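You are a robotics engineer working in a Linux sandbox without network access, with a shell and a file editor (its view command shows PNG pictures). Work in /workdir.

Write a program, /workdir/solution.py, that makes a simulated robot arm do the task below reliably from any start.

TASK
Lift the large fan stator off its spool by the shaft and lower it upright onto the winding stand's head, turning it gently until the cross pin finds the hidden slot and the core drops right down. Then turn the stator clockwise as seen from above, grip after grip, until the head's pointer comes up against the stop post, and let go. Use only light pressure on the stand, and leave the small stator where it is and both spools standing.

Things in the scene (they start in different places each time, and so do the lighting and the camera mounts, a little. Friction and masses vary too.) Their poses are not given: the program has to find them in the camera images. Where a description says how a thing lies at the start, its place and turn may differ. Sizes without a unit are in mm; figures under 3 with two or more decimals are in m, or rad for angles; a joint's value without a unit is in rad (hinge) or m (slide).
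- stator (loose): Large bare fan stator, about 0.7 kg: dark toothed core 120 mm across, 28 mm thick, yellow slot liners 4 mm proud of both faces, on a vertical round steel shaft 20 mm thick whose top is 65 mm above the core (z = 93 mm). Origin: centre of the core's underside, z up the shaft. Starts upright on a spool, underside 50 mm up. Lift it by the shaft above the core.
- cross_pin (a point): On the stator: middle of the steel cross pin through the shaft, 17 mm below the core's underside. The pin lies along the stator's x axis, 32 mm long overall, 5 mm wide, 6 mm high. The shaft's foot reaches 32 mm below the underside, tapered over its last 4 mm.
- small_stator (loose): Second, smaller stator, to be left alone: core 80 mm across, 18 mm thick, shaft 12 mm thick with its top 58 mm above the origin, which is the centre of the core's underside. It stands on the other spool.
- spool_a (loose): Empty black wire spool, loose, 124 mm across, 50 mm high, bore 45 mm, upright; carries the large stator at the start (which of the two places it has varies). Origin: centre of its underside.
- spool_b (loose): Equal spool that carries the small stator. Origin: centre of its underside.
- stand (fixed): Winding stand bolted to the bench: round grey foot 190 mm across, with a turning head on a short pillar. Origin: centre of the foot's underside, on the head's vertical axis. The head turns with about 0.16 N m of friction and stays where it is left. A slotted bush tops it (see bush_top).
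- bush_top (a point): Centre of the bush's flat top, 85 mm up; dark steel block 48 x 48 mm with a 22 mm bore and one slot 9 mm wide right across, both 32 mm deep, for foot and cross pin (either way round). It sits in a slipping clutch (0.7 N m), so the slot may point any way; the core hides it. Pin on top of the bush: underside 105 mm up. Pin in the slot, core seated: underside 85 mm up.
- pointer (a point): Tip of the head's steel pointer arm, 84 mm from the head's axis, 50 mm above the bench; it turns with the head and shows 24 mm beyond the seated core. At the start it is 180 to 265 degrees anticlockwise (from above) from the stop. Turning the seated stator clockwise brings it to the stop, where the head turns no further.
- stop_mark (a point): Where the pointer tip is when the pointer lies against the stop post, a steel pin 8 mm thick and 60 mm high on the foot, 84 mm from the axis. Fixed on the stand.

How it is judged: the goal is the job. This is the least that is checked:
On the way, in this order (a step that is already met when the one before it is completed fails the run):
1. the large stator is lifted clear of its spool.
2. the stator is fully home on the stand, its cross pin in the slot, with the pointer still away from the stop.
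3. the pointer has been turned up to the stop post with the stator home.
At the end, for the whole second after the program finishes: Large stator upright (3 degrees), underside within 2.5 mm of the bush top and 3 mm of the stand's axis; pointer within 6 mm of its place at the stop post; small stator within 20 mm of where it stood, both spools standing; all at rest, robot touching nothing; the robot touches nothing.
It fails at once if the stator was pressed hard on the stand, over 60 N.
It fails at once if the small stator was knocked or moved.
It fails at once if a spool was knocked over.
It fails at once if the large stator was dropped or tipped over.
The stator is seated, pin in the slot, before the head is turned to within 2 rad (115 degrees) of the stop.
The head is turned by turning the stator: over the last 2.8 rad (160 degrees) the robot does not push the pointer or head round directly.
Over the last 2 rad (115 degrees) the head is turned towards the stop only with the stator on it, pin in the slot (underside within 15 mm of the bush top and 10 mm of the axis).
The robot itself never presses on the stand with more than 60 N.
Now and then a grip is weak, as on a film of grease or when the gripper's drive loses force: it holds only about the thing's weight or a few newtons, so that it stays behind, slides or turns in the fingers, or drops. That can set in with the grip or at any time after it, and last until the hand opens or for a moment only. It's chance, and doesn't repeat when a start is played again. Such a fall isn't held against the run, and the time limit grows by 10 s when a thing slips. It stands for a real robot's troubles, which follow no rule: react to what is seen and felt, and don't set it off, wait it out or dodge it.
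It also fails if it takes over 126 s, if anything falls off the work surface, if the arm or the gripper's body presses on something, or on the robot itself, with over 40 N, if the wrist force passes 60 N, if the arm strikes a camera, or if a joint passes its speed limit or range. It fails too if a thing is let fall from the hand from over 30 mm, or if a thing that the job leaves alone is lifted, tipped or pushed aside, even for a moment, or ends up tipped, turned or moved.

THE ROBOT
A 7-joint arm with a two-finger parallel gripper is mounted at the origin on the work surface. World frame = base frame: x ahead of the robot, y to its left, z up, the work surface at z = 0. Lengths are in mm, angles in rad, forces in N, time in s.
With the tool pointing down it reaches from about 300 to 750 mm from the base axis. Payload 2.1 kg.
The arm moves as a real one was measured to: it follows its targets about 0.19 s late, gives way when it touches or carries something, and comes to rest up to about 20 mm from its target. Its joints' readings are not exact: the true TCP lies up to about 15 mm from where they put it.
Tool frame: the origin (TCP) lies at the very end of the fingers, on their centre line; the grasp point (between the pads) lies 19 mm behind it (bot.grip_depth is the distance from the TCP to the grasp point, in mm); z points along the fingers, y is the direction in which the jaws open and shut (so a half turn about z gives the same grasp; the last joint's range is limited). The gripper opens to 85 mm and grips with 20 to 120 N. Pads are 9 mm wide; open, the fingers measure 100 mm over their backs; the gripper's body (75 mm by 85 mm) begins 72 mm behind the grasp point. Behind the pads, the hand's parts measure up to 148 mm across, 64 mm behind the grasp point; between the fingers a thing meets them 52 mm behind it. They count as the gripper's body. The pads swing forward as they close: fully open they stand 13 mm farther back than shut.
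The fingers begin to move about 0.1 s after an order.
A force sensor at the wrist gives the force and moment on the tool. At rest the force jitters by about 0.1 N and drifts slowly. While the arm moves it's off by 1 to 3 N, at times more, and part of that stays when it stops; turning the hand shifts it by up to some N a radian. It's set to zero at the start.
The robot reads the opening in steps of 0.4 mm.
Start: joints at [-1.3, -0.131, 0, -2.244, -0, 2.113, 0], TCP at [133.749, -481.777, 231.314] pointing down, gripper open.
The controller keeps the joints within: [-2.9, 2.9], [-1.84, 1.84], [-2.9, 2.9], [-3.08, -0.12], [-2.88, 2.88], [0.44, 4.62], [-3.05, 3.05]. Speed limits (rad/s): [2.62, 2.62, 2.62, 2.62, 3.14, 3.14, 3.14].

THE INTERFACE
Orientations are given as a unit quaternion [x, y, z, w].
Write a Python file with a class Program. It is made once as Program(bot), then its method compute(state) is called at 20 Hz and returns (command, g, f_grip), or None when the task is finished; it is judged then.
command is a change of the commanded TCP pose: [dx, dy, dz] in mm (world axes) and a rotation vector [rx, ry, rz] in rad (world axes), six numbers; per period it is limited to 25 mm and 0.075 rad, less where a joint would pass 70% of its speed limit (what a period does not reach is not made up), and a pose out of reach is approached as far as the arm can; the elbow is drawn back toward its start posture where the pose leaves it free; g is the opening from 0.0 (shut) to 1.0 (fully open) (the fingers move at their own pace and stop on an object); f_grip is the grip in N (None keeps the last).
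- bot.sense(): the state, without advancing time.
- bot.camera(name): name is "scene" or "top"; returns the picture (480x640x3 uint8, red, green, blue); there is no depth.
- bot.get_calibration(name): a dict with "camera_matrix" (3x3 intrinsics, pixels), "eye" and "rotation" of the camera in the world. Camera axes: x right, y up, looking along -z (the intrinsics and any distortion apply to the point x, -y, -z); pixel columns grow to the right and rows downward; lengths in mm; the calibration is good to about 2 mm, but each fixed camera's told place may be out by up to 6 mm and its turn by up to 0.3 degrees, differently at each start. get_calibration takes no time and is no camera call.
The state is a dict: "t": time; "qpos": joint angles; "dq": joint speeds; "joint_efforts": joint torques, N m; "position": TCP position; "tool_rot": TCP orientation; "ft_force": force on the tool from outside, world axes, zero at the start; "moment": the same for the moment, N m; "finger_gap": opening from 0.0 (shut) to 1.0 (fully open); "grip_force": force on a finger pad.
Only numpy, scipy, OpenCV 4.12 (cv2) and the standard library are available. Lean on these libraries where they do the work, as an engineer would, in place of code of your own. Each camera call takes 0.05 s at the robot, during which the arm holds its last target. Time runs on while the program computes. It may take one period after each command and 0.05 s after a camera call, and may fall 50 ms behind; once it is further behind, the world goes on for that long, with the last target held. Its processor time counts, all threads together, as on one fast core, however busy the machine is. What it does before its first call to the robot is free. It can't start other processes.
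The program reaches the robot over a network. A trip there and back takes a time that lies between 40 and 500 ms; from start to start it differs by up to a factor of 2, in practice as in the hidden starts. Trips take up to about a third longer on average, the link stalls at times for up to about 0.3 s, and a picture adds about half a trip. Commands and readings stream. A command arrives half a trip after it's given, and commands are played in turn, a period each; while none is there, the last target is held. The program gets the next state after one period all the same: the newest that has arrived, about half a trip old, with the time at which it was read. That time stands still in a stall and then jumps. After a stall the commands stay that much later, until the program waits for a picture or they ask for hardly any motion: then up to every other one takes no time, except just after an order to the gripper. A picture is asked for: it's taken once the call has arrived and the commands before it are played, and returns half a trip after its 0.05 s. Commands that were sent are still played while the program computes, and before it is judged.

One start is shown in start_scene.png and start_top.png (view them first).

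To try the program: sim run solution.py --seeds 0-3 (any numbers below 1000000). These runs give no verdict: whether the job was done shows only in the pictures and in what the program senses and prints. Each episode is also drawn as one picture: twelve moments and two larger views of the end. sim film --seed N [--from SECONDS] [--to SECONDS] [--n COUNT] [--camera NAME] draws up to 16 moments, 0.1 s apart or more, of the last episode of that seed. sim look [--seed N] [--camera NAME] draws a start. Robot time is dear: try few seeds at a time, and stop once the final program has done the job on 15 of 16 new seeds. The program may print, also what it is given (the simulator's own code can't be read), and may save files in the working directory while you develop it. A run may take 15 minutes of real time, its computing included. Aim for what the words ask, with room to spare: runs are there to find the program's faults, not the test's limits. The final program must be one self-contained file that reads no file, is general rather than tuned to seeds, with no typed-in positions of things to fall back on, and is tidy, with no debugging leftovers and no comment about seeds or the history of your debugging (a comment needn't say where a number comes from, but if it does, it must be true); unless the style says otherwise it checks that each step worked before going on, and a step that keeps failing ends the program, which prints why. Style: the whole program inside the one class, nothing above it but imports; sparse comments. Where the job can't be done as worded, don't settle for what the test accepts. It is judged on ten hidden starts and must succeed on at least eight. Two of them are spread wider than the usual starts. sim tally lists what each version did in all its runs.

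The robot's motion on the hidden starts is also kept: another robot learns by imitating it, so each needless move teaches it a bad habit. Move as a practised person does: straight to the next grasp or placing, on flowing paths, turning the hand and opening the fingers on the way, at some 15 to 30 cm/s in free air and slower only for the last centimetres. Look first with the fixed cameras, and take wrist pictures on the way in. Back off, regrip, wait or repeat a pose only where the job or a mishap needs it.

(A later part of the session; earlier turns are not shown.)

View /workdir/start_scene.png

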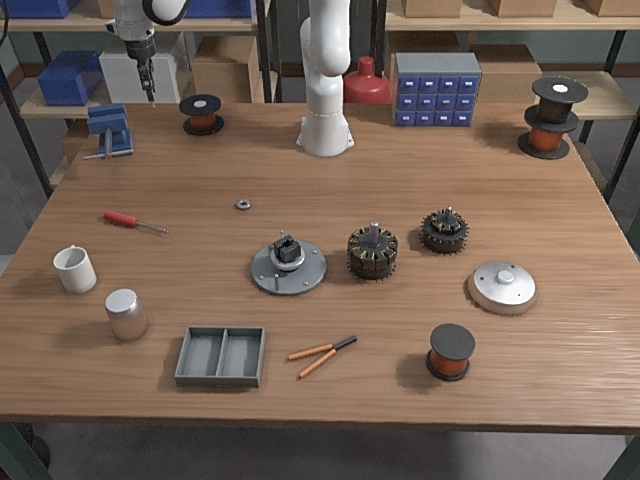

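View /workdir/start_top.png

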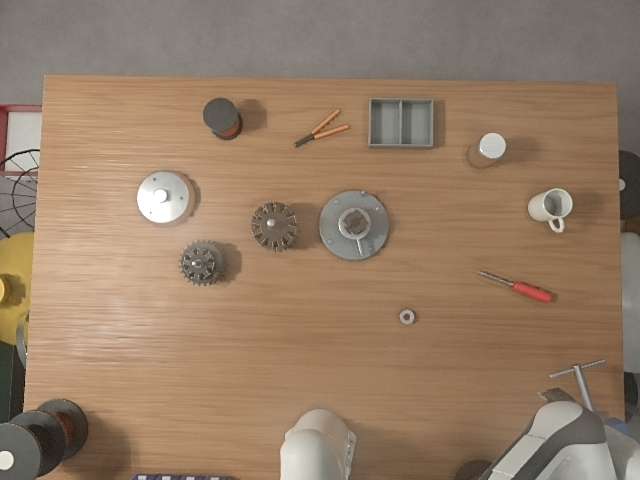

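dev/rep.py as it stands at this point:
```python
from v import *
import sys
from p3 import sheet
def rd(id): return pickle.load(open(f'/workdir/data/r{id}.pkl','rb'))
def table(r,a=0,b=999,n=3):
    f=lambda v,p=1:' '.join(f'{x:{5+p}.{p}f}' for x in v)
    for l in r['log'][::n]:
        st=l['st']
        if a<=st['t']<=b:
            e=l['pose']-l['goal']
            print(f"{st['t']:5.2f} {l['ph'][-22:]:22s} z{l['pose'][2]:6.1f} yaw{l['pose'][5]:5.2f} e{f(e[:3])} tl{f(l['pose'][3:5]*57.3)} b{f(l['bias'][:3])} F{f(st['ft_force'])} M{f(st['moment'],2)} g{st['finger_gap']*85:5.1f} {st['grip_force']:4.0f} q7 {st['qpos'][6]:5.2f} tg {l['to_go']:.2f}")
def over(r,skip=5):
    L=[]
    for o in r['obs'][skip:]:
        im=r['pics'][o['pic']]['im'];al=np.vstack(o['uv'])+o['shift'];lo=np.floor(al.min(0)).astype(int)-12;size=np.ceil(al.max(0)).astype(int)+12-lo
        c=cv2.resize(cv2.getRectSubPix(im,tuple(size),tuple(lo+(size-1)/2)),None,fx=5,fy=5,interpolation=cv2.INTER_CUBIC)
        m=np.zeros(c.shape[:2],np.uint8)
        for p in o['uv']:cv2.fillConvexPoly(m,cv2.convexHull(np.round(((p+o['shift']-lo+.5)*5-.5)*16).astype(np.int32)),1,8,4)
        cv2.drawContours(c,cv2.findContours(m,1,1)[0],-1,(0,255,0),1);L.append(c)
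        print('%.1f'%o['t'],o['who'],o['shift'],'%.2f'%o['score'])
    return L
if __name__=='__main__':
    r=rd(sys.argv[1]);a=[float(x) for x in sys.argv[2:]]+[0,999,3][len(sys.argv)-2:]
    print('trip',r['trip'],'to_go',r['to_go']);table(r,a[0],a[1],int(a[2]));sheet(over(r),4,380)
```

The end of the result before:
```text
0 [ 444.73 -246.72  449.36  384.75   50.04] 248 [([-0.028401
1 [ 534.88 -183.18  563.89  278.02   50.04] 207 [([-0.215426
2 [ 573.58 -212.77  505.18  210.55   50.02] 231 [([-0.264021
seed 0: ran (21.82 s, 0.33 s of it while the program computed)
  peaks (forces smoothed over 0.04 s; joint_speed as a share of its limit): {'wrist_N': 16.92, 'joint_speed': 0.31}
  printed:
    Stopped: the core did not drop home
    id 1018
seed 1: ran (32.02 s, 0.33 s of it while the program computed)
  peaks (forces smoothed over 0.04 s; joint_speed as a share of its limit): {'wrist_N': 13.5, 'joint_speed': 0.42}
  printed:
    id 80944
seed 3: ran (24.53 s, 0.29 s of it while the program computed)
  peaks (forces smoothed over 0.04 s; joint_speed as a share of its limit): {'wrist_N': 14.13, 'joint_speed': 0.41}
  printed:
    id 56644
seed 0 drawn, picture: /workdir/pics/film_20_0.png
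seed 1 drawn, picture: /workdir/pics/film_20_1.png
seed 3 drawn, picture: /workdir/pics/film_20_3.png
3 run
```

```bash
cd /workdir/dev; python3 rep.py 1018 11.5 99 3;  python3 rep.py 80944 5.5 99 5
```

```bash
cd /workdir/dev; python3 rep.py 56644 5.5 99 4
```

```text
trip 0.20560000000000003 to_go 4.2103125964453065
11.51 carry                  z 158.6 yaw 1.79 e  -1.4  132.3    2.7 tl   0.9    2.1 b   5.2   -2.9   -4.8 F  -0.2   -1.9  -10.4 M  -0.23   -0.13    0.02 g 17.5   78 q7 -1.61 tg 4.33
11.65 carry                  z 158.2 yaw 1.85 e  -2.6  134.1    2.7 tl   1.0    2.1 b   5.2   -2.9   -4.8 F   0.4   -2.0   -6.9 M  -0.20   -0.10    0.01 g 17.5   78 q7 -1.74 tg 4.33
11.81 carry                  z 157.9 yaw 1.92 e  -3.8  132.0    2.8 tl   1.0    2.0 b   5.2   -2.9   -4.8 F  -1.2   -2.3   -7.8 M  -0.21   -0.11    0.02 g 17.5   78 q7 -1.88 tg 4.33
11.94 carry                  z 157.5 yaw 1.98 e  -5.0  136.4    2.8 tl   1.1    1.9 b   5.2   -2.9   -4.8 F   1.4   -2.4   -8.6 M  -0.23   -0.07    0.03 g 17.5   78 q7 -2.01 tg 4.33
12.11 carry                  z 155.8 yaw 2.05 e -10.3  132.0    1.5 tl   1.3    2.0 b   5.2   -2.9   -4.8 F   0.3   -2.1   -8.8 M  -0.25   -0.15    0.02 g 17.5   78 q7 -2.16 tg 4.33
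12.26 carry                  z 156.3 yaw 2.12 e -15.3  123.7    2.1 tl   1.7    1.7 b   5.2   -2.9   -4.8 F  -1.1    0.4   -8.9 M  -0.26    0.04    0.02 g 17.5   78 q7 -2.31 tg 4.33
12.40 carry                  z 159.1 yaw 2.18 e -15.1  100.2    5.1 tl   1.7    1.2 b   5.2   -2.9   -4.8 F  -1.9   -0.6   -9.6 M  -0.22   -0.04    0.03 g 17.5   78 q7 -2.45 tg 4.33
12.56 carry                  z 159.9 yaw 2.25 e -13.9   59.5    5.9 tl   0.9    1.2 b   5.2   -2.9   -4.8 F   0.2   -0.0   -8.1 M  -0.34   -0.08    0.02 g 17.5   78 q7 -2.60 tg 4.33
12.70 carry/settle/until     z 158.2 yaw 2.30 e -14.3   26.6    4.2 tl   0.4    1.4 b   5.2   -2.9   -4.8 F  -0.6   -4.5   -8.4 M  -0.46   -0.07    0.02 g 17.5   78 q7 -2.71 tg 4.33
12.85 carry/settle/until     z 155.8 yaw 2.33 e -14.2    4.8    1.8 tl   0.2    1.7 b   4.9   -2.9   -4.8 F  -0.8   -3.2   -8.4 M  -0.48   -0.07    0.03 g 17.5   78 q7 -2.79 tg 4.33
13.01 carry/settle/until     z 154.1 yaw 2.34 e -12.9   -2.3    0.1 tl   0.0    1.9 b   1.4   -3.7   -4.7 F   0.3   -2.8   -8.5 M  -0.30   -0.12    0.02 g 17.5   78 q7 -2.82 tg 4.33
13.59 insert                 z 154.3 yaw 2.35 e   0.1    0.7    1.0 tl   0.4    2.2 b  -8.1   -3.0   -4.0 F  -0.1   -1.6   -8.5 M  -0.17   -0.11    0.01 g 17.5   78 q7 -2.82 tg 4.33
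13.75 insert                 z 154.5 yaw 2.35 e  -2.8    2.6    4.7 tl   0.4    2.2 b  -7.9   -2.9   -3.9 F  -0.2   -1.7   -8.4 M  -0.20   -0.09    0.02 g 17.5   78 q7 -2.82 tg 4.33
13.90 insert                 z 154.3 yaw 2.35 e  -7.6    5.5   10.3 tl   0.4    2.1 b  -7.8   -2.8   -3.8 F  -0.3   -1.8   -8.4 M  -0.20   -0.08    0.03 g 17.5   78 q7 -2.82 tg 4.33
14.04 insert                 z 153.9 yaw 2.35 e  -9.8    8.5   15.5 tl   0.8    2.0 b  -7.9   -2.3   -3.5 F  -0.5   -1.0   -8.3 M  -0.18   -0.00    0.03 g 17.5   78 q7 -2.82 tg 4.33
14.19 insert                 z 151.9 yaw 2.35 e  -5.8    8.3   18.7 tl   1.0    1.2 b  -7.9   -1.9   -3.2 F  -0.2   -1.5   -8.0 M  -0.18   -0.03    0.01 g 17.5   78 q7 -2.84 tg 4.33
14.35 insert                 z 146.2 yaw 2.35 e  -0.4    5.2   18.1 tl   0.9    0.2 b  -7.7   -1.7   -3.0 F   0.3   -1.6   -8.3 M  -0.23   -0.00    0.01 g 17.5   78 q7 -2.85 tg 4.33
14.49 insert                 z 139.3 yaw 2.35 e   1.9    2.8   16.2 tl   0.8   -0.2 b  -7.2   -1.3   -2.6 F   0.1   -1.5   -8.3 M  -0.25    0.03    0.01 g 17.5   78 q7 -2.86 tg 4.33
14.64 insert                 z 132.8 yaw 2.35 e   2.4    1.7   14.3 tl   0.7   -0.2 b  -6.5   -1.0   -2.3 F   0.1   -2.0   -8.8 M  -0.23    0.05    0.02 g 17.5   78 q7 -2.86 tg 4.33
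14.79 insert                 z 127.7 yaw 2.35 e   2.5    1.4   13.7 tl   0.6   -0.2 b  -6.0   -0.7   -2.2 F   0.1   -1.6   -8.2 M  -0.20    0.05    0.02 g 17.5   78 q7 -2.87 tg 4.33
14.95 insert                 z 122.7 yaw 2.35 e   2.2    1.0   13.2 tl   0.5   -0.2 b  -5.6   -0.5   -2.0 F  -0.1   -1.8   -8.6 M  -0.19    0.04    0.02 g 17.5   78 q7 -2.87 tg 4.33
15.10 insert                 z 118.0 yaw 2.35 e   1.4    0.7   11.9 tl   0.4   -0.1 b  -5.5   -0.5   -1.9 F  -0.2   -1.1   -7.9 M  -0.19    0.07    0.01 g 17.5   78 q7 -2.87 tg 4.33
15.25 insert                 z 113.4 yaw 2.35 e   0.8    0.3    8.4 tl   0.3   -0.1 b  -5.5   -0.5   -1.9 F  -0.7   -2.2   -6.9 M  -0.57    0.41    0.02 g 17.5   79 q7 -2.87 tg 4.33
15.40 find_slot/spin         z 110.0 yaw 2.35 e  -0.1   -1.3    5.6 tl   0.2   -0.1 b  -5.5   -0.5   -1.9 F  -0.1   -2.2   -7.9 M  -0.25    0.09    0.02 g 17.5   78 q7 -2.88 tg 4.33
15.55 find_slot/spin         z 105.9 yaw 2.35 e  -0.4   -0.8    3.5 tl   0.2   -0.1 b  -5.5   -0.5   -1.9 F  -0.4   -2.8   -8.8 M  -0.39    0.15    0.02 g 17.5   78 q7 -2.88 tg 4.33
15.70 find_slot/spin         z 104.0 yaw 2.35 e  -0.0   -0.6    3.4 tl   0.1   -0.1 b  -5.5   -0.5   -1.9 F  -0.5   -1.9   -4.1 M  -0.37    0.39    0.00 g 17.5   79 q7 -2.88 tg 4.33
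15.85 find_slot/spin         z 104.0 yaw 2.33 e   0.1   -0.7    4.0 tl   0.1   -0.1 b  -5.5   -0.5   -1.9 F  -0.5   -1.7   -2.4 M  -0.30    0.34    0.02 g 17.5   79 q7 -2.86 tg 4.33
16.00 find_slot/spin         z 103.9 yaw 2.27 e   0.5   -1.1    4.1 tl   0.1   -0.2 b  -5.5   -0.5   -1.9 F  -0.8   -2.2    0.9 M  -0.49    0.36    0.04 g 17.5   79 q7 -2.80 tg 4.33
16.14 find_slot/spin         z 103.8 yaw 2.17 e   0.5   -1.1    3.8 tl   0.1   -0.2 b  -5.5   -0.5   -1.9 F  -0.9   -2.2    3.5 M  -0.47    0.64    0.05 g 17.5   80 q7 -2.70 tg 4.33
16.29 find_slot/spin         z 103.7 yaw 2.05 e   0.5   -1.1    3.0 tl   0.1   -0.2 b  -5.5   -0.5   -1.9 F  -1.5   -3.0    5.8 M  -0.39    0.83    0.08 g 17.5   80 q7 -2.58 tg 4.33
16.40 find_slot/spin         z 103.7 yaw 1.97 e   0.7   -0.9    1.5 tl   0.1   -0.3 b  -5.5   -0.5   -1.9 F  -3.2   -2.7    7.5 M  -0.34    0.96    0.07 g 17.5   80 q7 -2.50 tg 4.33
16.60 find_slot/spin         z 103.8 yaw 1.81 e   1.2   -0.8   -0.2 tl   0.2   -0.3 b  -5.5   -0.5   -1.9 F  -3.6   -1.8    7.1 M  -0.11    1.27    0.11 g 17.5   80 q7 -2.34 tg 4.29
16.74 find_slot/spin         z 103.8 yaw 1.70 e   1.8   -1.0    7.8 tl   0.2   -0.3 b  -5.5   -0.5   -1.9 F  -3.6   -0.6    6.1 M   0.04    1.39    0.09 g 17.5   80 q7 -2.24 tg 4.22
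16.90 find_slot/spin         z 103.9 yaw 1.58 e   2.2   -1.0   16.4 tl   0.2   -0.3 b  -5.5   -0.5   -1.9 F  -1.8   -1.4    3.9 M  -0.10    1.07    0.06 g 17.5   80 q7 -2.12 tg 4.22
17.04 find_slot/spin         z 103.8 yaw 1.48 e   2.5   -0.9   18.8 tl   0.2   -0.3 b  -5.5   -0.5   -1.9 F  -2.7   -1.8    5.5 M   0.06    1.02    0.06 g 17.5   80 q7 -2.01 tg 4.22
17.19 find_slot/spin         z 103.6 yaw 1.41 e   3.0   -0.7   18.1 tl   0.3   -0.3 b  -5.5   -0.5   -1.9 F  -3.8   -0.8   10.6 M   0.22    1.43    0.08 g 17.5   81 q7 -1.95 tg 4.22
17.34 find_slot/spin         z 103.5 yaw 1.40 e   3.9   -0.9   17.4 tl   0.5   -0.5 b  -5.5   -0.5   -1.9 F  -5.5    0.1   16.1 M   0.66    2.00    0.10 g 17.5   81 q7 -1.94 tg 4.21
17.49 find_slot/spin         z 103.5 yaw 1.40 e   4.9   -0.9   17.3 tl   0.7   -0.6 b  -5.5   -0.5   -1.9 F  -4.5   -0.3   14.7 M   0.54    1.65    0.11 g 17.5   81 q7 -1.94 tg 4.21
17.64 find_slot/spin         z 103.5 yaw 1.40 e   5.6   -0.9   17.6 tl   0.7   -0.6 b  -5.5   -0.5   -1.9 F  -3.2   -0.9   12.7 M   0.27    1.22    0.09 g 17.5   81 q7 -1.94 tg 4.21
17.80 find_slot/spin         z 103.6 yaw 1.40 e   5.9   -0.9   17.7 tl   0.7   -0.6 b  -5.5   -0.5   -1.9 F  -2.5   -1.0   12.0 M   0.21    0.98    0.06 g 17.5   81 q7 -1.94 tg 4.21
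17.95 find_slot/spin         z 103.6 yaw 1.40 e   6.2   -0.9   17.7 tl   0.6   -0.7 b  -5.5   -0.5   -1.9 F  -2.5   -0.4   12.2 M   0.29    0.94    0.06 g 17.5   81 q7 -1.94 tg 4.21
18.10 find_slot/spin         z 103.6 yaw 1.40 e   6.4   -1.0   17.7 tl   0.6   -0.9 b  -5.5   -0.5   -1.9 F  -2.3   -0.7   12.2 M   0.33    0.91    0.04 g 17.5   81 q7 -1.94 tg 4.21
18.25 find_slot/spin         z 103.7 yaw 1.40 e   6.5   -0.9   17.8 tl   0.5   -1.0 b  -5.5   -0.5   -1.9 F  -2.4   -0.8   12.2 M   0.32    0.87    0.04 g 17.5   81 q7 -1.94 tg 4.21
18.38 find_slot/spin         z 103.7 yaw 1.40 e   6.7   -0.9   17.8 tl   0.5   -1.1 b  -5.5   -0.5   -1.9 F  -1.9   -0.6   12.2 M   0.31    0.85    0.03 g 17.5   81 q7 -1.94 tg 4.21
18.54 find_slot/spin         z 103.7 yaw 1.40 e   6.9   -1.0   17.8 tl   0.5   -1.2 b  -5.5   -0.5   -1.9 F  -2.0   -0.7   12.3 M   0.32    0.81    0.05 g 17.5   81 q7 -1.94 tg 4.21
18.70 find_slot/spin         z 103.7 yaw 1.40 e   7.0   -1.0   17.8 tl   0.5   -1.2 b  -5.5   -0.5   -1.9 F  -1.8   -0.7   12.1 M   0.32    0.81    0.04 g 17.5   81 q7 -1.94 tg 4.21
18.84 find_slot/spin         z 103.7 yaw 1.40 e   7.1   -1.0   17.8 tl   0.5   -1.2 b  -5.5   -0.5   -1.9 F  -2.0   -0.6   12.0 M   0.32    0.79    0.03 g 17.5   81 q7 -1.94 tg 4.21
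19.00 find_slot/spin         z 103.7 yaw 1.40 e   7.2   -1.0   17.9 tl   0.5   -1.2 b  -5.5   -0.5   -1.9 F  -1.9   -0.9   12.1 M   0.30    0.75    0.05 g 17.5   81 q7 -1.94 tg 4.21
19.15 find_slot/spin         z 103.7 yaw 1.40 e   7.3   -1.0   17.9 tl   0.5   -1.3 b  -5.5   -0.5   -1.9 F  -1.7   -0.8   12.1 M   0.31    0.76    0.05 g 17.5   81 q7 -1.94 tg 4.21
19.30 find_slot/spin         z 103.7 yaw 1.39 e   7.3   -1.0   17.8 tl   0.5   -1.3 b  -5.5   -0.5   -1.9 F  -1.9   -0.7   12.1 M   0.32    0.75    0.04 g 17.5   81 q7 -1.94 tg 4.21
19.45 find_slot/spin         z 103.7 yaw 1.39 e   7.4   -1.0   17.9 tl   0.5   -1.3 b  -5.5   -0.5   -1.9 F  -1.8   -0.7   12.1 M   0.33    0.74    0.04 g 17.5   81 q7 -1.94 tg 4.21
19.60 find_slot/spin         z 103.7 yaw 1.39 e   7.5   -1.0   17.9 tl   0.5   -1.3 b  -5.5   -0.5   -1.9 F  -1.6   -0.6   12.0 M   0.33    0.72    0.06 g 17.5   81 q7 -1.94 tg 4.21
5.8 see_hand [ 0.97 -0.82] 0.54
13.5 see_hand [2.57 0.99] 0.44
13.5 see_held [ 0.3  -0.34] 0.46
trip 0.20560000000000003 to_go 0.16224741292667333
 5.70 pick/move              z 166.8 yaw 1.34 e   0.6    0.3    2.7 tl  -0.3   -0.4 b   1.9   -0.8   -6.0 F  -0.6    1.2   -0.0 M  -0.02    0.06    0.02 g 84.8    0 q7 -0.79 tg 3.61
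 5.95 pick/move              z 166.7 yaw 1.34 e   1.8    2.3   20.9 tl  -0.3   -0.4 b   2.1   -0.8   -5.7 F  -0.8    1.3   -0.2 M  -0.02    0.05    0.01 g 72.9    0 q7 -0.79 tg 3.61
 6.20 pick/move              z 164.1 yaw 1.33 e   1.8    2.2   39.3 tl  -0.5   -0.2 b   2.3   -1.0   -4.7 F  -0.7    1.8    0.7 M  -0.01    0.06    0.02 g 63.7    0 q7 -0.79 tg 3.61
 6.45 pick/move              z 146.7 yaw 1.32 e  -0.1   -0.9   39.3 tl  -0.5   -0.1 b   2.3   -1.1   -3.9 F   0.2    1.1   -0.4 M  -0.00    0.07    0.01 g 63.7    0 q7 -0.79 tg 3.61
 6.70 pick/move              z 122.6 yaw 1.32 e  -1.2   -2.4   29.5 tl  -0.4    0.1 b   2.1   -1.4   -3.3 F  -1.6   -0.4    0.5 M  -0.00    0.06    0.01 g 63.7    0 q7 -0.79 tg 3.61
 6.95 pick/move              z 104.7 yaw 1.32 e  -1.5   -1.9   14.7 tl  -0.4    0.1 b   1.9   -1.8   -2.8 F  -1.3    1.5    0.3 M  -0.01    0.07    0.02 g 63.7    0 q7 -0.79 tg 3.61
 7.19 pick/grip/until        z  91.9 yaw 1.32 e  -1.8   -1.4    1.9 tl  -0.4    0.2 b   1.2   -2.3   -2.6 F  -0.8    1.5   -0.5 M   0.01    0.06    0.02 g 63.7    0 q7 -0.79 tg 3.61
 7.45 pick/grip/until        z  88.8 yaw 1.31 e  -1.6   -0.9   -1.2 tl  -0.4    0.1 b   0.6   -2.6   -3.4 F  -0.4    1.1    0.2 M  -0.01    0.06    0.01 g 63.7    0 q7 -0.79 tg 3.61
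 7.70 pick/grip/until        z  88.5 yaw 1.31 e  -1.4   -0.2   -1.6 tl  -0.3    0.1 b   0.6   -2.6   -3.4 F  -0.4    1.0    0.2 M  -0.02    0.06    0.01 g 63.7    0 q7 -0.79 tg 3.61
 7.95 pick/grip/until        z  88.2 yaw 1.30 e  -1.1   -0.0   -1.9 tl  -0.3    0.1 b   0.6   -2.6   -3.4 F  -0.2    1.1    0.2 M  -0.01    0.06    0.02 g 45.4    0 q7 -0.79 tg 3.61
 8.20 carry                  z  50.1 yaw 1.30 e  -0.3    0.4   -0.2 tl  -0.1   -0.3 b   3.4   -3.7   -3.9 F  -1.6    1.6    2.6 M  -0.24   -0.11   -0.01 g 17.5   79 q7 -0.79 tg 3.61
 8.45 carry                  z  49.9 yaw 1.30 e  -0.4    0.3  -10.5 tl  -0.3   -0.3 b   3.4   -3.7   -3.9 F  -1.2    0.6    2.9 M  -0.34   -0.18    0.00 g 17.5   79 q7 -0.79 tg 3.61
 8.70 carry                  z  50.4 yaw 1.31 e  -0.3    0.4  -38.4 tl  -0.2   -0.3 b   3.4   -3.7   -3.9 F  -0.2    0.7   -5.3 M  -0.21   -0.14   -0.00 g 17.5   78 q7 -0.80 tg 3.61
 8.95 carry                  z  59.3 yaw 1.32 e  -1.2    0.3  -61.8 tl   0.2    0.5 b   3.4   -3.7   -3.9 F  -0.7   -0.0   -8.8 M  -0.49   -0.06    0.03 g 17.5   78 q7 -0.83 tg 3.61
 9.20 carry                  z  92.2 yaw 1.33 e   1.7   11.1  -57.4 tl   0.6    0.6 b   3.4   -3.7   -4.1 F   0.6    1.5   -6.0 M  -0.06   -0.04    0.01 g 17.5   78 q7 -0.85 tg 3.61
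 9.45 carry                  z 128.2 yaw 1.33 e   3.8   56.9  -30.9 tl   0.8    0.6 b   3.4   -3.5   -4.2 F  -0.9    2.3   -6.9 M  -0.02    0.01    0.01 g 17.5   78 q7 -0.86 tg 3.61
 9.70 carry                  z 154.5 yaw 1.37 e   7.6  109.0   -4.0 tl   0.8    0.5 b   3.5   -3.5   -4.2 F  -0.3    2.1   -5.4 M   0.08    0.17    0.02 g 17.5   78 q7 -0.92 tg 3.61
 9.95 carry                  z 162.3 yaw 1.50 e  13.8  125.4    4.6 tl   0.9    0.6 b   3.5   -3.5   -4.2 F  -0.2    2.2   -7.4 M   0.06   -0.06   -0.00 g 17.5   78 q7 -1.14 tg 3.61
10.20 carry                  z 160.3 yaw 1.66 e  13.1  116.5    3.4 tl   0.7    1.4 b   3.5   -3.5   -4.2 F  -0.3    1.4   -4.9 M  -0.16   -0.07    0.01 g 17.5   78 q7 -1.42 tg 3.61
10.45 carry                  z 159.6 yaw 1.82 e  10.2  115.0    3.6 tl   0.8    1.6 b   3.5   -3.5   -4.2 F  -0.7    0.9   -4.8 M  -0.12   -0.06    0.01 g 17.5   78 q7 -1.69 tg 3.61
10.70 carry                  z 158.9 yaw 1.99 e   7.4  115.2    3.7 tl   0.8    1.7 b   3.5   -3.5   -4.2 F  -1.1    0.4   -5.7 M  -0.14   -0.07    0.01 g 17.5   78 q7 -1.97 tg 3.61
10.95 carry                  z 157.9 yaw 2.15 e   5.3  110.7    3.5 tl   0.9    1.6 b   3.5   -3.5   -4.2 F   0.1    2.2   -4.9 M  -0.16   -0.06    0.02 g 17.5   78 q7 -2.26 tg 3.61
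11.19 carry                  z 157.9 yaw 2.31 e  -1.3   77.2    3.9 tl   0.9    1.4 b   3.5   -3.5   -4.2 F  -1.5    1.3   -5.9 M  -0.18   -0.08    0.01 g 17.5   78 q7 -2.53 tg 3.61
11.45 carry/settle/until     z 158.6 yaw 2.46 e -10.3   21.9    4.6 tl   0.8    1.2 b   3.5   -3.5   -4.2 F  -1.1   -1.3   -7.3 M  -0.37    0.02    0.02 g 17.5   78 q7 -2.78 tg 3.61
11.70 carry/settle/until     z 156.9 yaw 2.51 e  -8.5   -1.0    2.9 tl   0.5    1.1 b   2.8   -3.7   -4.1 F  -1.2   -0.3   -7.6 M  -0.31   -0.04    0.01 g 17.5   78 q7 -2.87 tg 3.61
12.37 insert                 z 155.5 yaw 2.52 e  -0.9    0.8    1.7 tl   0.9    1.9 b  -3.7   -1.2   -2.0 F  -0.9    0.5   -6.8 M  -0.15   -0.05    0.01 g 17.5   78 q7 -2.87 tg 3.61
12.62 insert                 z 155.5 yaw 2.52 e  -6.7    6.8   11.1 tl   0.9    1.9 b  -3.7   -1.3   -1.9 F  -0.7    0.6   -6.6 M  -0.17   -0.04   -0.01 g 17.5   78 q7 -2.87 tg 3.61
12.87 insert                 z 154.1 yaw 2.52 e  -7.8    8.4   19.2 tl   0.9    1.6 b  -4.1   -0.9   -1.4 F  -0.5    0.8   -6.6 M  -0.11    0.00    0.00 g 17.5   78 q7 -2.87 tg 3.61
13.11 insert                 z 144.6 yaw 2.52 e  -1.3    2.4   18.2 tl   0.4    0.5 b  -4.0   -0.8   -0.9 F  -0.8    1.6   -6.3 M  -0.16   -0.01    0.01 g 17.5   78 q7 -2.88 tg 3.61
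13.37 insert                 z 132.4 yaw 2.52 e   0.4   -0.4   13.9 tl   0.2    0.2 b  -3.8   -1.0   -0.5 F  -0.7    0.9   -6.6 M  -0.14    0.06    0.00 g 17.5   78 q7 -2.88 tg 3.61
13.62 insert                 z 124.3 yaw 2.52 e   0.9    0.0   13.3 tl   0.2    0.2 b  -3.5   -1.0   -0.3 F  -1.0    0.5   -7.0 M  -0.11    0.06   -0.01 g 17.5   78 q7 -2.88 tg 3.61
13.87 insert                 z 116.5 yaw 2.52 e   0.6    0.5   11.1 tl   0.2    0.1 b  -3.4   -1.0   -0.2 F  -0.5    0.8   -7.1 M  -0.11    0.06    0.00 g 17.5   78 q7 -2.88 tg 3.61
14.11 insert/until           z 115.6 yaw 2.52 e   2.3   -0.1   10.6 tl   0.1   -0.2 b  -3.4   -1.0   -0.2 F  -1.8    0.9   -0.8 M   0.03    0.39    0.02 g 17.5   79 q7 -2.88 tg 3.61
14.37 insert/until           z 115.4 yaw 2.52 e   2.7   -0.3   10.4 tl   0.1   -0.4 b  -3.4   -1.0   -0.2 F  -2.5    1.1    0.7 M   0.06    0.57    0.00 g 17.5   79 q7 -2.88 tg 3.61
14.62 insert/until           z 115.4 yaw 2.52 e   2.7   -0.3   10.4 tl   0.2   -0.4 b  -3.4   -1.0   -0.2 F  -2.6    1.1    1.1 M   0.02    0.66    0.03 g 17.5   79 q7 -2.88 tg 3.61
14.87 insert/feel_for_bore   z 115.3 yaw 2.52 e   1.6   -0.8    8.8 tl   0.3   -0.4 b  -3.4   -1.0   -0.2 F  -2.8    0.9    1.6 M   0.00    0.70    0.01 g 17.5   79 q7 -2.88 tg 3.61
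15.12 insert/feel_for_bore   z 115.3 yaw 2.52 e   2.0   -4.5    6.0 tl   0.3   -0.4 b  -3.4   -1.0   -0.2 F  -2.8    0.8    1.9 M  -0.05    0.66    0.02 g 17.5   79 q7 -2.88 tg 3.61
15.37 insert/feel_for_bore   z 115.6 yaw 2.52 e   7.5   -3.3    3.9 tl   0.3   -0.5 b  -3.4   -1.0   -0.2 F  -1.4   -0.8    0.2 M  -0.45    0.35    0.01 g 17.5   79 q7 -2.88 tg 3.61
15.62 insert/feel_for_bore   z 116.1 yaw 2.52 e  10.6    5.4    3.0 tl   0.4   -0.5 b  -3.4   -1.0   -0.2 F  -1.1   -0.0   -2.7 M  -0.36    0.11    0.01 g 17.5   79 q7 -2.88 tg 3.61
15.87 insert/feel_for_bore   z 116.1 yaw 2.52 e   4.9   10.1    2.9 tl   0.5   -0.5 b  -3.4   -1.0   -0.2 F  -0.9    0.9   -3.9 M   0.01   -0.04    0.01 g 17.5   79 q7 -2.88 tg 3.61
16.12 insert/feel_for_bore   z 115.8 yaw 2.52 e  -4.0    4.2    3.2 tl   0.5   -0.5 b  -3.4   -1.0   -0.2 F  -1.2    0.1   -6.9 M  -0.14    0.08    0.03 g 17.5   79 q7 -2.88 tg 3.61
16.37 insert/feel_for_bore   z 112.7 yaw 2.52 e  -9.3   -5.5    1.6 tl   0.6   -0.2 b  -3.4   -1.0   -0.2 F  -2.2    1.3   -5.6 M   0.16    0.49    0.02 g 17.5   78 q7 -2.89 tg 3.61
16.62 insert/feel_for_bore   z 111.1 yaw 2.52 e  -3.9  -10.3    0.9 tl   0.6    0.1 b  -3.4   -1.0   -0.2 F  -4.0   -0.6   -5.8 M  -0.56    1.28    0.03 g 17.5   79 q7 -2.88 tg 3.61
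16.87 find_slot/spin         z 109.3 yaw 2.52 e   0.7    0.8    1.7 tl   0.2    0.4 b  -3.4   -1.0   -0.2 F  -3.5   -2.6   -6.6 M  -1.29    0.99    0.01 g 17.5   79 q7 -2.87 tg 3.61
17.12 find_slot/spin         z 107.3 yaw 2.51 e  -0.0   -0.2    2.0 tl  -0.1    0.5 b  -3.4   -1.0   -0.2 F  -0.6    0.5   -6.7 M  -0.14   -0.03   -0.00 g 17.5   78 q7 -2.85 tg 3.61
17.37 find_slot/spin         z 104.2 yaw 2.37 e  -0.9    0.4    0.4 tl  -0.1    0.3 b  -3.4   -1.0   -0.2 F  -0.8    1.1   -0.6 M   0.23   -0.05   -0.00 g 17.5   79 q7 -2.72 tg 3.61
17.62 find_slot/spin         z 104.1 yaw 2.18 e   0.6    1.0    0.3 tl   0.1    0.1 b  -3.4   -1.0   -0.2 F  -1.2    2.2    1.2 M   0.17   -0.01    0.03 g 17.5   79 q7 -2.53 tg 3.61
17.86 find_slot/spin         z 104.1 yaw 1.99 e   0.9    1.2    0.3 tl   0.1    0.0 b  -3.4   -1.0   -0.2 F   1.0    1.6    2.1 M  -0.02   -0.11    0.03 g 17.5   79 q7 -2.34 tg 3.61
18.12 find_slot/spin         z 104.2 yaw 1.78 e   1.2    1.2    0.4 tl   0.2   -0.0 b  -3.4   -1.0   -0.2 F   0.7    1.2    1.6 M  -0.06   -0.19    0.01 g 17.5   79 q7 -2.14 tg 3.61
18.37 find_slot/spin         z 104.2 yaw 1.58 e   1.5    1.3    0.4 tl   0.2   -0.1 b  -3.4   -1.0   -0.2 F   0.5    1.2    0.3 M  -0.01   -0.11    0.04 g 17.5   79 q7 -1.94 tg 3.61
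18.62 find_slot/spin         z 104.2 yaw 1.38 e   2.0    1.1    0.4 tl   0.2   -0.1 b  -3.4   -1.0   -0.2 F   0.2    1.7    0.9 M  -0.05   -0.10    0.02 g 17.5   79 q7 -1.74 tg 3.61
18.87 find_slot/spin         z 104.2 yaw 1.18 e   2.2    0.8    0.4 tl   0.2   -0.1 b  -3.4   -1.0   -0.2 F  -0.2    1.4    2.6 M  -0.01    0.07    0.02 g 17.5   79 q7 -1.54 tg 3.61
19.12 find_slot/spin         z 104.2 yaw 0.98 e   2.7    0.6    0.2 tl   0.1   -0.2 b  -3.4   -1.0   -0.2 F  -0.6    1.0    1.5 M   0.06    0.19    0.03 g 17.5   79 q7 -1.34 tg 3.61
19.37 find_slot/spin         z 104.2 yaw 0.78 e   2.8    0.3   -0.0 tl   0.1   -0.2 b  -3.4   -1.0   -0.2 F  -0.0    1.0    2.2 M   0.11    0.26    0.05 g 17.5   79 q7 -1.14 tg 3.61
19.62 find_slot/spin         z 104.1 yaw 0.58 e   3.0   -0.2   -0.5 tl  -0.0   -0.2 b  -3.4   -1.0   -0.2 F  -0.9    1.4    2.5 M   0.06    0.24    0.04 g 17.5   79 q7 -0.94 tg 3.61
19.87 find_slot/spin         z 104.1 yaw 0.38 e   2.9   -0.6   -0.7 tl  -0.0   -0.2 b  -3.4   -1.0   -0.2 F   0.7    0.6    0.6 M  -0.04    0.05    0.04 g 17.5   79 q7 -0.74 tg 3.61
20.12 find_slot/spin         z 103.8 yaw 0.18 e   2.5   -1.0   -1.0 tl  -0.1   -0.1 b  -3.4   -1.0   -0.2 F   0.5    0.9   -2.4 M  -0.19   -0.14    0.03 g 17.5   79 q7 -0.54 tg 3.61
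20.37 find_slot/spin         z  96.7 yaw-0.02 e   0.8   -0.2    0.2 tl  -0.1    0.1 b  -3.4   -1.0   -0.2 F   3.1   -0.4   -6.2 M  -0.27   -0.92    0.01 g 17.5   79 q7 -0.34 tg 3.61
20.62 find_slot/spin         z  95.6 yaw-0.21 e   0.2   -0.7   11.9 tl  -0.1    0.2 b  -3.4   -1.0   -0.2 F   1.2   -0.9   -6.2 M  -0.27   -0.50    0.18 g 17.5   79 q7 -0.14 tg 3.46
20.87 wind/spin              z  85.9 yaw-0.34 e   0.4   -0.7    4.3 tl  -0.3   -0.3 b  -3.4   -1.0   -0.2 F   0.8   -0.3   -4.9 M   0.03   -0.30    0.17 g 17.5   79 q7 -0.02 tg 3.34
21.12 wind/spin              z  84.3 yaw-0.35 e   2.0   -0.7    1.4 tl  -0.3   -0.5 b  -3.4   -1.0   -0.2 F  -0.4    0.7    3.6 M   0.07    0.48    0.18 g 17.5   80 q7 -0.01 tg 3.33
21.37 wind/spin              z  84.3 yaw-0.41 e   1.9   -0.8    0.5 tl  -0.3   -0.5 b  -3.4   -1.0   -0.2 F  -0.5   -0.4    3.4 M  -0.12    0.51    0.20 g 17.5   80 q7  0.05 tg 3.26
21.62 wind/spin              z  84.5 yaw-0.64 e   0.7   -0.6   -0.1 tl  -0.2   -0.5 b  -3.4   -1.0   -0.2 F  -1.0   -0.7    2.6 M  -0.18    0.43    0.21 g 17.5   80 q7  0.27 tg 3.04
21.87 wind/spin              z  84.7 yaw-0.95 e   0.3   -0.6   -0.4 tl  -0.3   -0.4 b  -3.4   -1.0   -0.2 F  -1.0   -0.9    1.3 M  -0.07    0.43    0.20 g 17.5   79 q7  0.58 tg 2.73
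22.12 wind/spin              z  84.7 yaw-1.27 e   0.0   -0.5   -0.4 tl  -0.4   -0.4 b  -3.4   -1.0   -0.2 F  -0.2    0.9    0.1 M   0.07    0.49    0.21 g 17.5   79 q7  0.91 tg 2.40
22.36 wind/spin              z  84.7 yaw-1.58 e  -0.1   -0.6   -0.4 tl  -0.6   -0.3 b  -3.4   -1.0   -0.2 F  -1.2   -0.3    0.8 M   0.16    0.39    0.19 g 17.5   79 q7  1.22 tg 2.09
22.62 wind/spin              z  84.7 yaw-1.92 e  -0.3   -0.5   -0.4 tl  -0.7   -0.2 b  -3.4   -1.0   -0.2 F  -0.3    0.0    1.9 M   0.29    0.31    0.18 g 17.5   79 q7  1.55 tg 1.76
22.87 wind/spin              z  84.8 yaw-2.24 e  -0.3   -0.5   -0.5 tl  -0.8   -0.1 b  -3.4   -1.0   -0.2 F  -0.2    0.7    1.6 M   0.40    0.18    0.19 g 17.5   79 q7  1.88 tg 1.43
23.12 wind/spin              z  84.9 yaw-2.56 e  -0.4   -0.4   -0.5 tl  -0.9    0.0 b  -3.4   -1.0   -0.2 F  -1.4    1.4   -0.2 M   0.45    0.07    0.19 g 17.5   79 q7  2.20 tg 1.11
23.37 d/regrip/release/until z  84.8 yaw-2.88 e  -0.5   -0.3   -0.6 tl  -0.9    0.1 b  -3.4   -1.0   -0.2 F  -1.3    0.7    1.3 M   0.43    0.04    0.18 g 17.5   79 q7  2.52 tg 0.85
23.62 d/regrip/release/until z  84.8 yaw-3.10 e  -0.5   -0.3   -0.6 tl  -0.8    0.1 b  -3.4   -1.0   -0.2 F  -0.7    0.7    1.5 M   0.35    0.03    0.17 g 17.5   79 q7  2.74 tg 0.85
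23.87 wind/regrip/move       z 117.5 yaw-3.17 e  -1.2   -0.6   -3.1 tl  -0.8    0.4 b  -3.8   -1.2   -1.1 F  -0.8    0.3    0.1 M  -0.06    0.03    0.01 g 51.0    0 q7  2.80 tg 0.85
24.12 wind/regrip/move       z 117.4 yaw-3.17 e  -1.6   -0.8   -4.4 tl  -0.8    0.4 b  -4.2   -1.4   -2.1 F  -0.7    0.5   -0.0 M  -0.06    0.01   -0.00 g 55.3    0 q7  2.81 tg 0.85
24.37 wind/regrip/move       z 117.0 yaw-3.02 e  -2.2   -1.2   -6.1 tl  -0.6    0.3 b  -4.8   -1.8   -3.4 F  -0.6   -0.1   -0.5 M  -0.07    0.01   -0.02 g 55.3    0 q7  2.66 tg 0.85
24.62 wind/regrip/move       z 116.7 yaw-2.71 e  -2.4   -0.6   -7.5 tl  -0.1    0.2 b  -5.6   -2.0   -5.3 F  -1.0    0.4   -1.0 M  -0.05    0.02    0.00 g 55.3    0 q7  2.34 tg 0.85
24.87 wind/regrip/move       z 119.3 yaw-2.38 e  -0.9    0.9   -5.7 tl   0.3   -0.2 b  -5.8   -1.6   -6.7 F  -0.9    0.1    0.0 M  -0.07    0.01    0.00 g 55.3    0 q7  2.01 tg 0.85
25.12 wind/regrip/grip/until z 122.6 yaw-2.05 e   0.9    2.3   -2.4 tl   0.5   -0.7 b  -5.4   -0.7   -7.4 F   0.5   -0.3    0.8 M  -0.02    0.00    0.01 g 55.3    0 q7  1.69 tg 0.85
25.37 wind/regrip/grip/until z 124.9 yaw-1.92 e   2.1    1.4   -0.1 tl   0.4   -0.9 b  -4.6   -0.1   -7.3 F  -0.2    0.1    0.1 M  -0.02    0.00   -0.01 g 55.3    0 q7  1.55 tg 0.85
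25.62 wind/regrip/grip/until z 125.3 yaw-1.90 e   2.3    0.7    0.3 tl   0.1   -0.8 b  -3.7    0.1   -7.2 F  -0.1    0.1   -0.1 M  -0.01    0.01   -0.00 g 55.3    0 q7  1.54 tg 0.85
25.87 wind/regrip/grip/until z 125.3 yaw-1.90 e   2.0    0.1    0.3 tl  -0.1   -0.8 b  -3.5    0.1   -7.2 F  -0.1    0.3   -0.1 M  -0.01    0.00   -0.00 g 55.3    0 q7  1.54 tg 0.85
26.12 wind/regrip/grip/until z 125.3 yaw-1.90 e   1.9   -0.4    0.3 tl  -0.1   -0.7 b  -3.5    0.1   -7.2 F  -0.0   -0.1   -0.2 M  -0.02   -0.01    0.00 g 44.6    0 q7  1.54 tg 0.85
26.37 wind/spin              z  84.9 yaw-1.89 e  -0.1    0.4   -0.1 tl  -0.2   -0.5 b  -2.3    0.2   -6.4 F  -0.3   -0.2   -1.8 M  -0.10    0.23    0.01 g 17.5   79 q7  1.54 tg 0.85
26.62 wind/spin              z  84.9 yaw-1.89 e  -0.2    0.3    0.2 tl  -0.2   -0.5 b  -2.3    0.2   -6.4 F  -0.1    0.3   -1.5 M   0.18    0.20   -0.00 g 17.5   79 q7  1.54 tg 0.85
26.87 wind/spin              z  84.9 yaw-1.95 e  -0.2    0.1    0.2 tl  -0.2   -0.5 b  -2.3    0.2   -6.4 F  -0.6   -0.0   -1.6 M   0.05    0.19    0.19 g 17.5   79 q7  1.60 tg 0.81
27.12 wind/spin              z  84.9 yaw-2.16 e  -0.6   -0.1    0.5 tl  -0.2   -0.5 b  -2.3    0.2   -6.4 F   1.0   -1.7   -2.7 M  -0.40   -0.64    0.19 g 17.5   79 q7  1.81 tg 0.60
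27.37 wind/spin              z  84.9 yaw-2.40 e  -0.5   -0.5    1.1 tl  -0.2   -0.4 b  -2.3    0.2   -6.4 F   0.5   -0.4   -2.2 M  -0.23   -0.42    0.16 g 17.5   79 q7  2.06 tg 0.35
27.62 wind/spin              z  84.9 yaw-2.56 e  -0.6   -0.7    1.3 tl  -0.3   -0.4 b  -2.3    0.2   -6.4 F   0.3    0.0   -0.9 M  -0.28   -0.14    0.71 g 17.5   79 q7  2.21 tg 0.20
27.87 let_go/release/until   z  84.9 yaw-2.64 e  -0.6   -0.8    1.3 tl  -0.3   -0.4 b  -2.3    0.2   -6.4 F  -0.4    0.0   -1.3 M  -0.21   -0.10    0.71 g 17.5   79 q7  2.29 tg 0.16
28.12 let_go/move            z 125.0 yaw-2.70 e  -0.7   -0.5    0.7 tl  -0.3   -0.4 b  -2.4    0.1   -6.3 F  -0.2    0.3    0.1 M  -0.08    0.03   -0.01 g 28.7    0 q7  2.35 tg 0.16
28.37 let_go/move            z 125.8 yaw-2.72 e   0.4   -0.9  -10.4 tl  -0.3   -0.5 b  -2.4   -0.3   -5.8 F  -0.3   -0.1   -0.1 M  -0.05    0.00   -0.00 g 55.3    0 q7  2.37 tg 0.16
28.62 let_go/move            z 126.4 yaw-2.72 e   0.2   -0.6  -46.5 tl  -0.2   -0.2 b  -2.5   -0.5   -5.8 F  -1.0   -0.0   -0.3 M  -0.03    0.01    0.00 g 55.3    0 q7  2.37 tg 0.16
28.87 let_go/move            z 139.5 yaw-2.72 e   2.0   -0.7  -56.9 tl   0.2    0.6 b  -2.6   -0.5   -6.3 F  -0.5   -0.0    0.1 M  -0.07   -0.02   -0.00 g 55.3    0 q7  2.38 tg 0.16
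29.12 let_go/settle/until    z 177.1 yaw-2.73 e   3.9   -0.6  -20.9 tl   0.4    0.8 b  -2.5   -0.6   -6.5 F   0.3    0.2   -0.2 M  -0.07   -0.02   -0.01 g 55.3    0 q7  2.38 tg 0.16
29.37 let_go/settle/until    z 202.1 yaw-2.73 e   3.2    0.1    4.1 tl   0.4    0.4 b  -1.2   -0.6   -5.1 F  -0.8    0.5    0.9 M  -0.07    0.00   -0.01 g 55.3    0 q7  2.38 tg 0.16
5.5 see_hand [ 2.52 -0.6 ] 0.37
12.2 see_hand [3.46 0.92] 0.41
12.2 see_held [ 0.07 -0.36] 0.35
```

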